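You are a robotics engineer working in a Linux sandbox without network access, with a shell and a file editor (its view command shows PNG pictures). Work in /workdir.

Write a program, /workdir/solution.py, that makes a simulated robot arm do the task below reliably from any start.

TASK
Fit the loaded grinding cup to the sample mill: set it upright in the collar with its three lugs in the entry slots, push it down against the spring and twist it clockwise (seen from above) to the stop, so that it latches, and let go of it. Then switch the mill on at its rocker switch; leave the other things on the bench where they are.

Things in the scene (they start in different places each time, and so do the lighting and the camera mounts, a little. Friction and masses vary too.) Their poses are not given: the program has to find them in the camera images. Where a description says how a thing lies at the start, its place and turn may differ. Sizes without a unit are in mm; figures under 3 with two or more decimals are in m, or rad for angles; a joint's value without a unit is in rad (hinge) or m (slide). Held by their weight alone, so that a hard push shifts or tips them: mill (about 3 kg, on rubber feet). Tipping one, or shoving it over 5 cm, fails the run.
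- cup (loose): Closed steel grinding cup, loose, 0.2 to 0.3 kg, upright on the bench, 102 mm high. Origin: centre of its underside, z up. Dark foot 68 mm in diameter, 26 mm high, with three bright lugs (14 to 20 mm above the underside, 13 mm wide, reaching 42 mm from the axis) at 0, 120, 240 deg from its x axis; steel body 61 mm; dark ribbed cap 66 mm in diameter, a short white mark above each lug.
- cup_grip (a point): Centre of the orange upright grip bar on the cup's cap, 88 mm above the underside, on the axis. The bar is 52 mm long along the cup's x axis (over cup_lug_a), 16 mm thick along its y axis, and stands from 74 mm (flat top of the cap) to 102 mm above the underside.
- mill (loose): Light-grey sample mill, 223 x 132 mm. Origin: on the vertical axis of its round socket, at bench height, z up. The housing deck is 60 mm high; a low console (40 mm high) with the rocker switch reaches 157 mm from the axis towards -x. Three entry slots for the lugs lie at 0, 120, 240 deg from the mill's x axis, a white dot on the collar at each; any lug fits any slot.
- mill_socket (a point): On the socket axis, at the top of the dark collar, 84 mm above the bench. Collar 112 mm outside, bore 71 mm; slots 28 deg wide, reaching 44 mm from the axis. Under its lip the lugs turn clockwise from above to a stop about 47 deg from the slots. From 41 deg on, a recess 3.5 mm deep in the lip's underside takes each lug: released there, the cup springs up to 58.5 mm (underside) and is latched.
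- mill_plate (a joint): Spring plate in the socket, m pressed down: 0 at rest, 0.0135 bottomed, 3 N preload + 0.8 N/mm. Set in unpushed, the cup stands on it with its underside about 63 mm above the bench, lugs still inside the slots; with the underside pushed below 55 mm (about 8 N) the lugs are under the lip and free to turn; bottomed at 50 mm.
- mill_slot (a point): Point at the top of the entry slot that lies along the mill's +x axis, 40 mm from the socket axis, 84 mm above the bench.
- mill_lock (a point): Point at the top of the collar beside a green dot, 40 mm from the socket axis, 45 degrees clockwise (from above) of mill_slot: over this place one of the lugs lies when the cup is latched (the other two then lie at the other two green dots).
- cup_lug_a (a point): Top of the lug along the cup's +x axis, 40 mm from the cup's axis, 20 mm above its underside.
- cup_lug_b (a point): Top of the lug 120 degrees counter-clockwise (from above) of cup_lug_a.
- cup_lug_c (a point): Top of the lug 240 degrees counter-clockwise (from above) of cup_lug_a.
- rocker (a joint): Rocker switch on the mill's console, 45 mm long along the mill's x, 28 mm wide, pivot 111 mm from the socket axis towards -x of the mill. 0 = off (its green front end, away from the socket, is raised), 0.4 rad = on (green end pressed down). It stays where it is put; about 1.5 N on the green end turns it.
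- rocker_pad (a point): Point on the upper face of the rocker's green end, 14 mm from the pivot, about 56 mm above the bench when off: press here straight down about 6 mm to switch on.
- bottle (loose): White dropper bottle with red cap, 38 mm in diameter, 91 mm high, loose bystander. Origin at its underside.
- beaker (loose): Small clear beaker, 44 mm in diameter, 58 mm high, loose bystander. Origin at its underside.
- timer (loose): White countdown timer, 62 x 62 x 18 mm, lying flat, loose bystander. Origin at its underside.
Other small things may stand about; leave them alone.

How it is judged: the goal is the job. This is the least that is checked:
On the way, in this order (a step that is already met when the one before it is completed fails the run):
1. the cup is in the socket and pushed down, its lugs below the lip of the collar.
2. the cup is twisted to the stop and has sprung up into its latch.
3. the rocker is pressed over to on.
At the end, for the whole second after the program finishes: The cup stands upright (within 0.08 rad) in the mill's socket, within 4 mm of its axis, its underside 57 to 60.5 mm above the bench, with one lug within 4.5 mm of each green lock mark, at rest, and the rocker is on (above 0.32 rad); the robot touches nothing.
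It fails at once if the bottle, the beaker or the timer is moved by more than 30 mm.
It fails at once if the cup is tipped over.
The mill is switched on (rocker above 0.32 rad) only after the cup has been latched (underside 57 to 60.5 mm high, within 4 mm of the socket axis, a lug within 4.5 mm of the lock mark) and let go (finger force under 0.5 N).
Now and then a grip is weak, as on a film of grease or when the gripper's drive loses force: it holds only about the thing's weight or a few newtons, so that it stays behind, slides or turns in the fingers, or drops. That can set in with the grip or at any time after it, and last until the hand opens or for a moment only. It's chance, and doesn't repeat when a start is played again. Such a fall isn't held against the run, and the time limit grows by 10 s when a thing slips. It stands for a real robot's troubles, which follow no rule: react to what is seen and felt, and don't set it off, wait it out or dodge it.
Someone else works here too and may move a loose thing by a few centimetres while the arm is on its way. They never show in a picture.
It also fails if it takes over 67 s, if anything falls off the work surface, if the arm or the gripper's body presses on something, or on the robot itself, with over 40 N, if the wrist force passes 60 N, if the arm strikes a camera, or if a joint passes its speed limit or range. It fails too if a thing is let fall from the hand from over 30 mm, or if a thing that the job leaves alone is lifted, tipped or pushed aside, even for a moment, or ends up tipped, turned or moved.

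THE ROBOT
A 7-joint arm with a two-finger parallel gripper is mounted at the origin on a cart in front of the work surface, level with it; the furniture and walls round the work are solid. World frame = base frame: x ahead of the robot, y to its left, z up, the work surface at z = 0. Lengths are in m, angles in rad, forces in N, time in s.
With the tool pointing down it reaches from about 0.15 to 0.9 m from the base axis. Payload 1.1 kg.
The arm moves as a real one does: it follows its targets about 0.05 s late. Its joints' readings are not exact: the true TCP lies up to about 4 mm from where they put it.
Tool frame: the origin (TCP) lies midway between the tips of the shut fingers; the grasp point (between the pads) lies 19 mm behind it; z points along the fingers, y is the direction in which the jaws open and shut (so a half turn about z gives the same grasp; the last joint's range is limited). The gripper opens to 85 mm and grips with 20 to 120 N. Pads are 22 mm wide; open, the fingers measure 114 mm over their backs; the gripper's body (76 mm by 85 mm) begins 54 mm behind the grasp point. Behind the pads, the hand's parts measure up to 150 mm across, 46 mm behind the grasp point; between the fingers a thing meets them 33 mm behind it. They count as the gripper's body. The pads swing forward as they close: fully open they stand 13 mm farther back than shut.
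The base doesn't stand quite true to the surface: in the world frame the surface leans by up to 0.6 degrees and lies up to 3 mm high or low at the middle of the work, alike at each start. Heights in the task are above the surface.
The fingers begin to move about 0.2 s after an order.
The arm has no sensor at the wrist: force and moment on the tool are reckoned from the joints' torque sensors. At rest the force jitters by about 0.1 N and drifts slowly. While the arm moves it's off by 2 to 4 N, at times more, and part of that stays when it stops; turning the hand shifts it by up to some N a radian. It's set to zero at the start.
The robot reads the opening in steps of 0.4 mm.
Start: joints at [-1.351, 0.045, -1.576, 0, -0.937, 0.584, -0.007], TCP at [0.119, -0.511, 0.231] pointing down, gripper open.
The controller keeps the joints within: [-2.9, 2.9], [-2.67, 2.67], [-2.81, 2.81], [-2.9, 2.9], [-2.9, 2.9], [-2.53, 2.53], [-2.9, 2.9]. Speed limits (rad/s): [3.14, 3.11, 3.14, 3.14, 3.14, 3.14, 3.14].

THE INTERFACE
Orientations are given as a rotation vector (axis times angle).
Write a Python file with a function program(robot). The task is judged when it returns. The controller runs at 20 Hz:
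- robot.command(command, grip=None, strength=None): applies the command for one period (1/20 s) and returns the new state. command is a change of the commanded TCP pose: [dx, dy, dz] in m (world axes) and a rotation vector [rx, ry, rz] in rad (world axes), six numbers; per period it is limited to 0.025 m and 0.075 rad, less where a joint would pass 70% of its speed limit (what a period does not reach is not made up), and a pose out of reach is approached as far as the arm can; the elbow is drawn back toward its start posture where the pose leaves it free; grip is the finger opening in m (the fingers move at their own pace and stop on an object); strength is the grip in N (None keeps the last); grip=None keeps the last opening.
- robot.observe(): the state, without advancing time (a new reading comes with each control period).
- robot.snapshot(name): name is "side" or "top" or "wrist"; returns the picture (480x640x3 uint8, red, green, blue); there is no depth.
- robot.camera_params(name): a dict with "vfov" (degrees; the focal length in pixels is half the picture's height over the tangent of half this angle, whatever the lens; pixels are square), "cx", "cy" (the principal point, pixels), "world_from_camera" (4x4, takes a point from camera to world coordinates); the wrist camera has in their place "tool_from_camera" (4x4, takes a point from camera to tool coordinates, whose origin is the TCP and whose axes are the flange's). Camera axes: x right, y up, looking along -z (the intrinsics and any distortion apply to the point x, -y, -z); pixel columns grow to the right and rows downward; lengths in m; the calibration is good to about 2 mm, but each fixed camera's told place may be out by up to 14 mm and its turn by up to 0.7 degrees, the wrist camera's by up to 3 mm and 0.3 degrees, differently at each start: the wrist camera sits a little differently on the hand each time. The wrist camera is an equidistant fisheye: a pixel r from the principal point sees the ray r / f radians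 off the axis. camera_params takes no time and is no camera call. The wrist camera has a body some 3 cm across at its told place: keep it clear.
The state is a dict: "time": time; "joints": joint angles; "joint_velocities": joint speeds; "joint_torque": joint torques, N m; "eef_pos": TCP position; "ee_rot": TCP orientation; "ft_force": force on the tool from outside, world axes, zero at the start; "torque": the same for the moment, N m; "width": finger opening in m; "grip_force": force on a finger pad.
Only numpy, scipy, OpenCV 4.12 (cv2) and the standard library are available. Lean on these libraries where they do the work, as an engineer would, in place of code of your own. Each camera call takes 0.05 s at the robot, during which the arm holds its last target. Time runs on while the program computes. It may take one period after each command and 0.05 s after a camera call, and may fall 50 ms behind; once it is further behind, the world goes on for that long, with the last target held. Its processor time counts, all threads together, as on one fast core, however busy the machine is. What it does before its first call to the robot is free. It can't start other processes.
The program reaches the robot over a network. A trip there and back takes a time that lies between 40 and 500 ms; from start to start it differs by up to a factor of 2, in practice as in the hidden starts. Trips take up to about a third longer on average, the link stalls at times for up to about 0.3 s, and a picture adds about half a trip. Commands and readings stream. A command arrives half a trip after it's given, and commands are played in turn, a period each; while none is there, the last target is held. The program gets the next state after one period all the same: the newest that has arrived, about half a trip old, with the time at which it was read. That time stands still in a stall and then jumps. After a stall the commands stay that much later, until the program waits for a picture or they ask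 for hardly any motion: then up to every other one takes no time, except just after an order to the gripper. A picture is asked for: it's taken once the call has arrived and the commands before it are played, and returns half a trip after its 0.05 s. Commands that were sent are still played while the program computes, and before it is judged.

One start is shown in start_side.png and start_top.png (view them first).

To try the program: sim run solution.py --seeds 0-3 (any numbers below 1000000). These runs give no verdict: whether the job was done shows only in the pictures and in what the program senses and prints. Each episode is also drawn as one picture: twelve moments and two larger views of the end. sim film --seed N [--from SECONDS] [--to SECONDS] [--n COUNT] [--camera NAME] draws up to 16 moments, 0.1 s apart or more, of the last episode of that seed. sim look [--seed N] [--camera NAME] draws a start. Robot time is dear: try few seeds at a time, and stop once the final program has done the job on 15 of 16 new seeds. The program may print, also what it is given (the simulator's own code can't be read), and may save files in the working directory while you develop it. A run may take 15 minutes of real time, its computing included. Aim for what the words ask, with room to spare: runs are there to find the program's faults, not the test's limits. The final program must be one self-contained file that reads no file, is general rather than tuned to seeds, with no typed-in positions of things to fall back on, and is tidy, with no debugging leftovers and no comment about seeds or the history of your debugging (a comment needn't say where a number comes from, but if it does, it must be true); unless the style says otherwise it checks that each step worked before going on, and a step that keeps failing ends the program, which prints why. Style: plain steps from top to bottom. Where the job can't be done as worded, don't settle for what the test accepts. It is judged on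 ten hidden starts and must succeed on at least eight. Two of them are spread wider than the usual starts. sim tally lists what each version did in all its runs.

View /workdir/start_side.png

View /workdir/start_top.png

```bash
cd /workdir; ls -la; sim --help; sim run --help; sim look --help; sim film --help; nproc; python3 -c "import cv2,scipy,numpy;print(cv2.__version__,scipy.__version__,numpy.__version__)"
```

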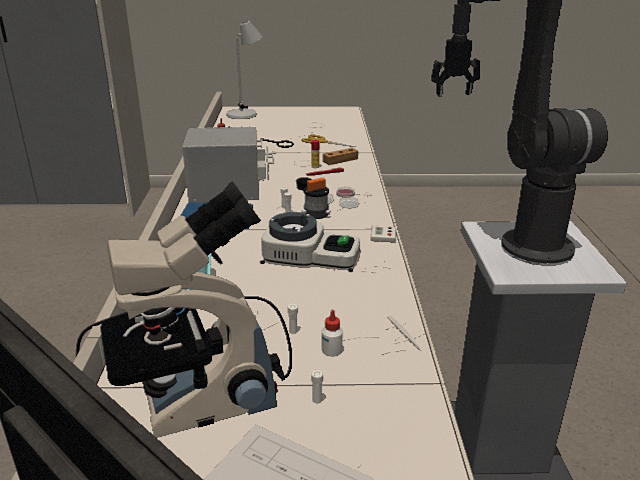

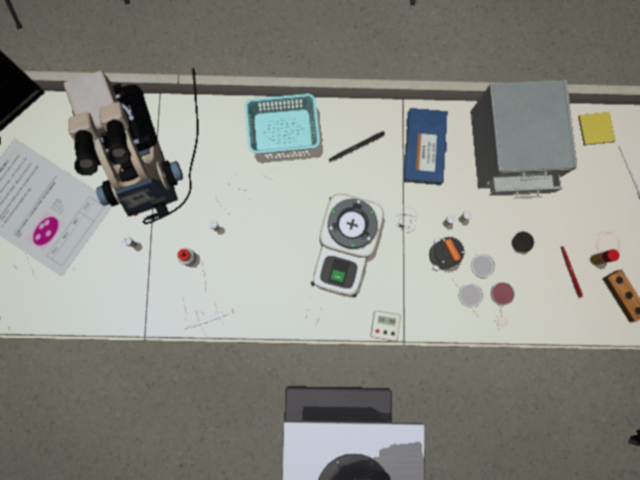

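```text
total 884
drwxr-xr-x  3 agent agent   4096 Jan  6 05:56 .
drwxr-xr-x 23 root  root    4096 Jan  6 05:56 ..
drwxr-xr-x  2 agent agent   4096 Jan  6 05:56 pics
-rw-r--r--  1 agent agent 499603 Jan  1  1970 start_side.png
-rw-r--r--  1 agent agent 392622 Jan  1  1970 start_top.png
usage: sim [-h] {run,look,film,tally} ...

positional arguments:
  {run,look,film,tally}

options:
  -h, --help            show this help message and exit
usage: sim run [-h] [--seeds SEEDS] [--film] program

positional arguments:
  program

options:
  -h, --help     show this help message and exit
  --seeds SEEDS
  --film
usage: sim look [-h] [--seed SEED] [--camera CAMERA]

options:
  -h, --help       show this help message and exit
  --seed SEED
  --camera CAMERA
usage: sim film [-h] [--seed SEED] [--from START] [--to STOP] [--n N]
                [--camera CAMERA]

options:
  -h, --help       show this help message and exit
  --seed SEED
  --from START
  --to STOP
  --n N
  --camera CAMERA
4
4.12.0 1.16.1 2.3.5
```

```bash
cd /workdir; for s in 0 1 2 3 4 5 6 7; do sim look --seed $s --camera top; done; sim look --seed 0 --camera wrist; sim look --seed 0; ls pics; sim tally
```

```text
picture: /workdir/pics/look_1.png
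picture: /workdir/pics/look_2.png
picture: /workdir/pics/look_3.png
picture: /workdir/pics/look_4.png
picture: /workdir/pics/look_5.png
picture: /workdir/pics/look_6.png
picture: /workdir/pics/look_7.png
picture: /workdir/pics/look_8.png
picture: /workdir/pics/look_9.png
picture: /workdir/pics/look_10.png
look_1.png
look_10.png
look_2.png
look_3.png
look_4.png
look_5.png
look_6.png
look_7.png
look_8.png
look_9.png
no runs yet
```

```bash
cd /workdir; python3 -c "
import cv2,numpy as np
I=[cv2.imread(f'pics/look_{i}.png') for i in range(1,11)]
print([i.shape for i in I])
cv2.imwrite('m.png',np.vstack([np.hstack(I[0:3]),np.hstack(I[3:6]),np.hstack(I[6:9])]))"
```

View /workdir/m.png

```text
[(480, 640, 3), (480, 640, 3), (480, 640, 3), (480, 640, 3), (480, 640, 3), (480, 640, 3), (480, 640, 3), (480, 640, 3), (480, 640, 3), (480, 640, 3)]
```

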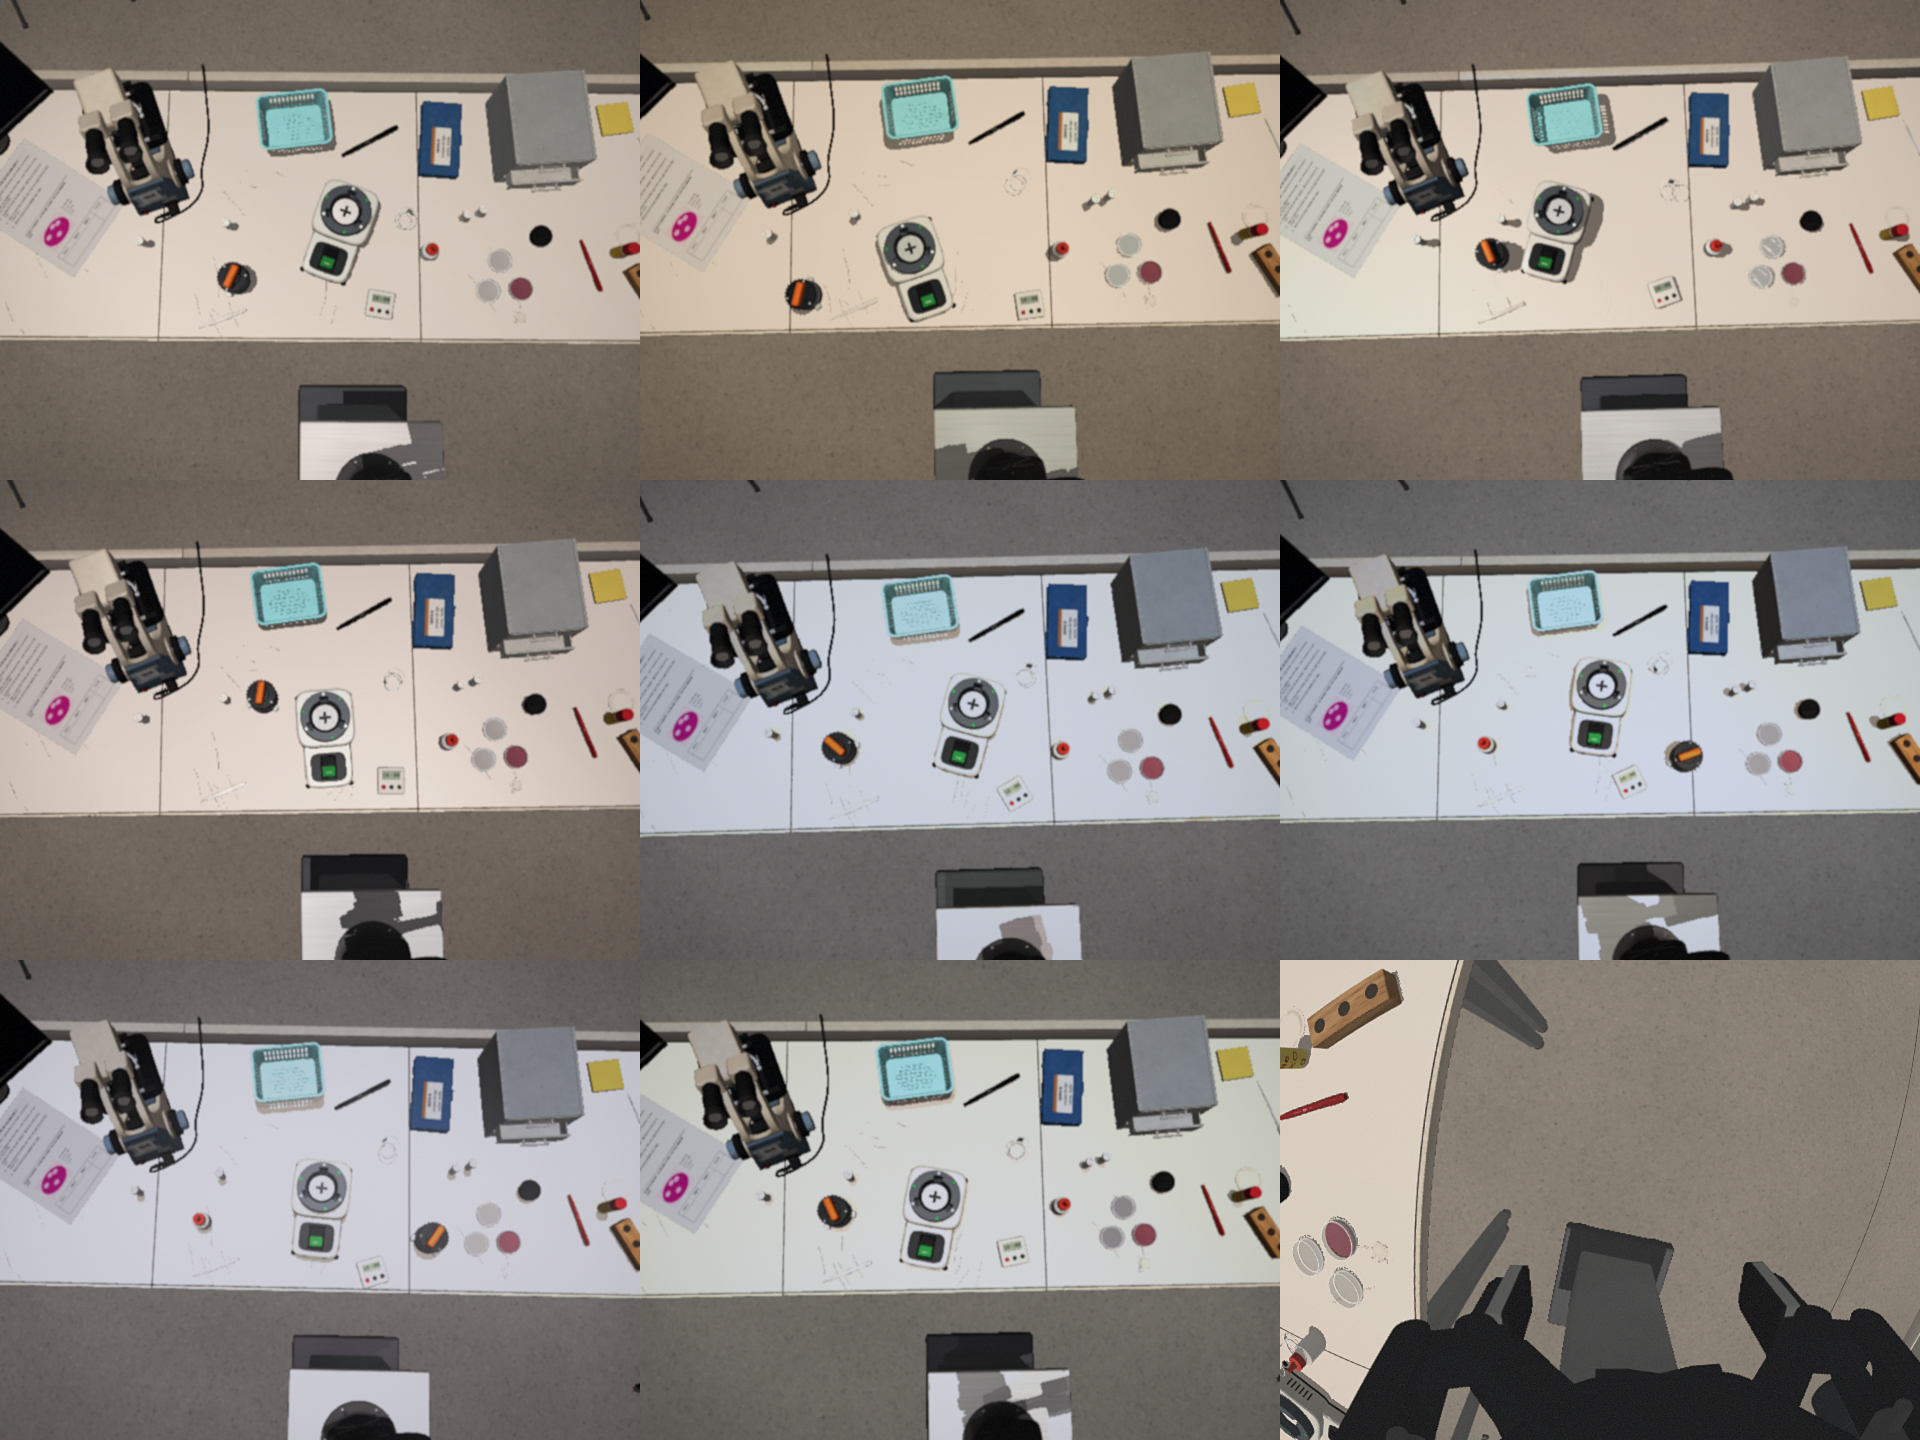

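```bash
cd /workdir; mkdir -p dev; cat > dev/p0.py <<'E'
import numpy as np, cv2, pickle, time
from scipy.spatial.transform import Rotation as R
np.set_printoptions(precision=4,suppress=True,linewidth=150)
def program(robot):
    s=robot.observe(); print(s)
    for c in ['top','side','wrist']: print(c,robot.camera_params(c))
    print(R.from_rotvec(s['ee_rot']).as_matrix())
    im=robot.snapshot('top'); print(robot.observe()['time'])
    im=robot.snapshot('wrist'); print(robot.observe()['time'])
    for i in range(20):
        s=robot.command([0,0,0.005 if i<10 else 0,0,0,0]); print(s['time'],np.array(s['eef_pos']),np.array(s['ft_force']),np.array(s['joints']))
E
sim run dev/p0.py --seeds 0
```

```text
seed 0: ran (2.67 s)
  peaks (forces smoothed over 0.04 s; joint_speed as a share of its limit): {'wrist_N': 1.04, 'joint_speed': 0.06}
  printed:
    {'time': 0.0, 'joints': array([-1.3505,  0.0452, -1.5765,  0.0001, -0.9369,  0.5844, -0.0075]), 'joint_velocities': array([-0.0027, -0.0011, -0.0026, -0.0002,  0.0017,  0.0047,  0.0003]), 'joint_torque': array([ -0.2304, -29.8063,  21.3664,  -0.7125,   1.4927,   0.0177,   0.0451]), 'eef_pos': array([ 0.1185, -0.511 ,  0.2306]), 'ee_rot': array([-2.4587,  1.954 ,  0.0017]), 'ft_force': array([0., 0., 0.]), 'torque': array([-0.004 , -0.0026, -0.006 ]), 'grip_force': 0.0, 'width': 0.085306}
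    top {'vfov': 43.8817547680763, 'cx': 314.6154196825465, 'cy': 238.23796731454135, 'world_from_camera': array([[-0.0031,  0.9877, -0.1566,  0.3526],
           [-1.    , -0.0025,  0.0038,  0.1344],
           [ 0.0033,  0.1566,  0.9877,  1.3788],
           [ 0.    ,  0.    ,  0.    ,  1.    ]])}
    side {'vfov': 43.35276441022867, 'cx': 322.73293070092575, 'cy': 243.71130089221188, 'world_from_camera': array([[-0.9997, -0.0225,  0.0101,  0.5498],
           [ 0.0192, -0.4519,  0.8918,  1.2891],
           [-0.0155,  0.8918,  0.4522,  0.6717],
           [ 0.    ,  0.    ,  0.    ,  1.    ]])}
    wrist {'vfov': 65.70646984690485, 'cx': 326.10227844483853, 'cy': 239.85645635206274, 'tool_from_camera': array([[ 0.0004,  0.9601,  0.2796,  0.0706],
           [ 1.    , -0.0005,  0.0001, -0.0109],
           [ 0.0002,  0.2796, -0.9601, -0.1412],
           [ 0.    ,  0.    ,  0.    ,  1.    ]])}
    [[ 0.2258 -0.9742 -0.0002]
     [-0.9742 -0.2258  0.0014]
     [-0.0014 -0.0001 -1.    ]]
    0.1333
    0.2667
    0.325 [ 0.1185 -0.511   0.2306] [-0.0656  0.0311  0.0285] [-1.3505  0.0452 -1.5765  0.0001 -0.9369  0.5844 -0.0075]
    0.375 [ 0.1185 -0.511   0.2306] [-0.0403 -0.0932  0.0676] [-1.3505  0.0452 -1.5765  0.0001 -0.9369  0.5844 -0.0075]
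    0.4333 [ 0.1185 -0.511   0.2312] [-0.151  -0.5027 -1.7649] [-1.3505  0.0449 -1.5756  0.0001 -0.9373  0.5855 -0.0075]
    0.4833 [ 0.1183 -0.5103  0.2347] [-0.3016  0.2583 -2.938 ] [-1.3505  0.0433 -1.5699  0.0001 -0.9402  0.5922 -0.0075]
    0.525 [ 0.1183 -0.5103  0.2394] [-0.8278 -0.1595 -1.8374] [-1.3505  0.0411 -1.5625  0.0001 -0.9433  0.5986 -0.0075]
    0.5833 [ 0.1185 -0.5111  0.2467] [-1.0281  0.7204 -2.338 ] [-1.3505  0.0379 -1.5509  0.0001 -0.9473  0.6069 -0.0075]
    0.625 [ 0.1186 -0.5115  0.2518] [ 0.0431 -0.6526 -1.1285] [-1.3505  0.0357 -1.5427  0.0001 -0.95    0.6128 -0.0075]
    0.6833 [ 0.1187 -0.5118  0.2584] [-0.8906  0.527  -1.3859] [-1.3505  0.0331 -1.5319  0.0001 -0.954   0.6213 -0.0075]
    0.7167 [ 0.1187 -0.5118  0.262 ] [-0.4354  1.0078 -2.0687] [-1.3505  0.0318 -1.526   0.0001 -0.9563  0.6262 -0.0075]
    0.7833 [ 0.1186 -0.5117  0.2687] [-0.9711  1.9317 -1.224 ] [-1.3505  0.0296 -1.5144  0.0001 -0.9607  0.6358 -0.0075]
    0.8333 [ 0.1186 -0.5116  0.2737] [-0.5391  1.383   0.394 ] [-1.3505  0.0281 -1.5058  0.0001 -0.9639  0.643  -0.0075]
    0.8833 [ 0.1186 -0.5115  0.2787] [-0.5104  0.2926  0.113 ] [-1.3505  0.0268 -1.497   0.0001 -0.967   0.6503 -0.0075]
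    0.9333 [ 0.1187 -0.5122  0.2824] [ 0.0286  0.118  -0.0071] [-1.3505  0.0257 -1.4905  0.0001 -0.9685  0.6542 -0.0075]
    0.9833 [ 0.1188 -0.5126  0.2833] [ 0.4404  0.2007 -0.7442] [-1.3505  0.0254 -1.4893  0.0001 -0.9685  0.6543 -0.0075]
    1.0333 [ 0.1188 -0.5125  0.2832] [ 0.6     0.2918 -0.6288] [-1.3505  0.0254 -1.4893  0.0001 -0.9688  0.6543 -0.0075]
    1.0833 [ 0.1188 -0.5125  0.2832] [ 0.524   0.1494 -0.8975] [-1.3505  0.0254 -1.4893  0.0001 -0.9689  0.6544 -0.0075]
    1.1333 [ 0.1188 -0.5125  0.2832] [ 0.6337  0.3025 -1.1098] [-1.3505  0.0254 -1.4893  0.0001 -0.9689  0.6543 -0.0075]
    1.1833 [ 0.1188 -0.5124  0.2832] [ 0.6159  0.2115 -1.1664] [-1.3505  0.0254 -1.4894  0.0001 -0.9689  0.6543 -0.0075]
    1.2333 [ 0.1188 -0.5124  0.2832] [ 0.6162  0.1588 -1.266 ] [-1.3505  0.0254 -1.4893  0.0001 -0.9689  0.6543 -0.0075]
    1.2833 [ 0.1188 -0.5125  0.2832] [ 0.744   0.1582 -1.0065] [-1.3505  0.0254 -1.4893  0.0001 -0.9689  0.6543 -0.0075]
seed 0 drawn, picture: /workdir/pics/film_1_0.png
1 run
```

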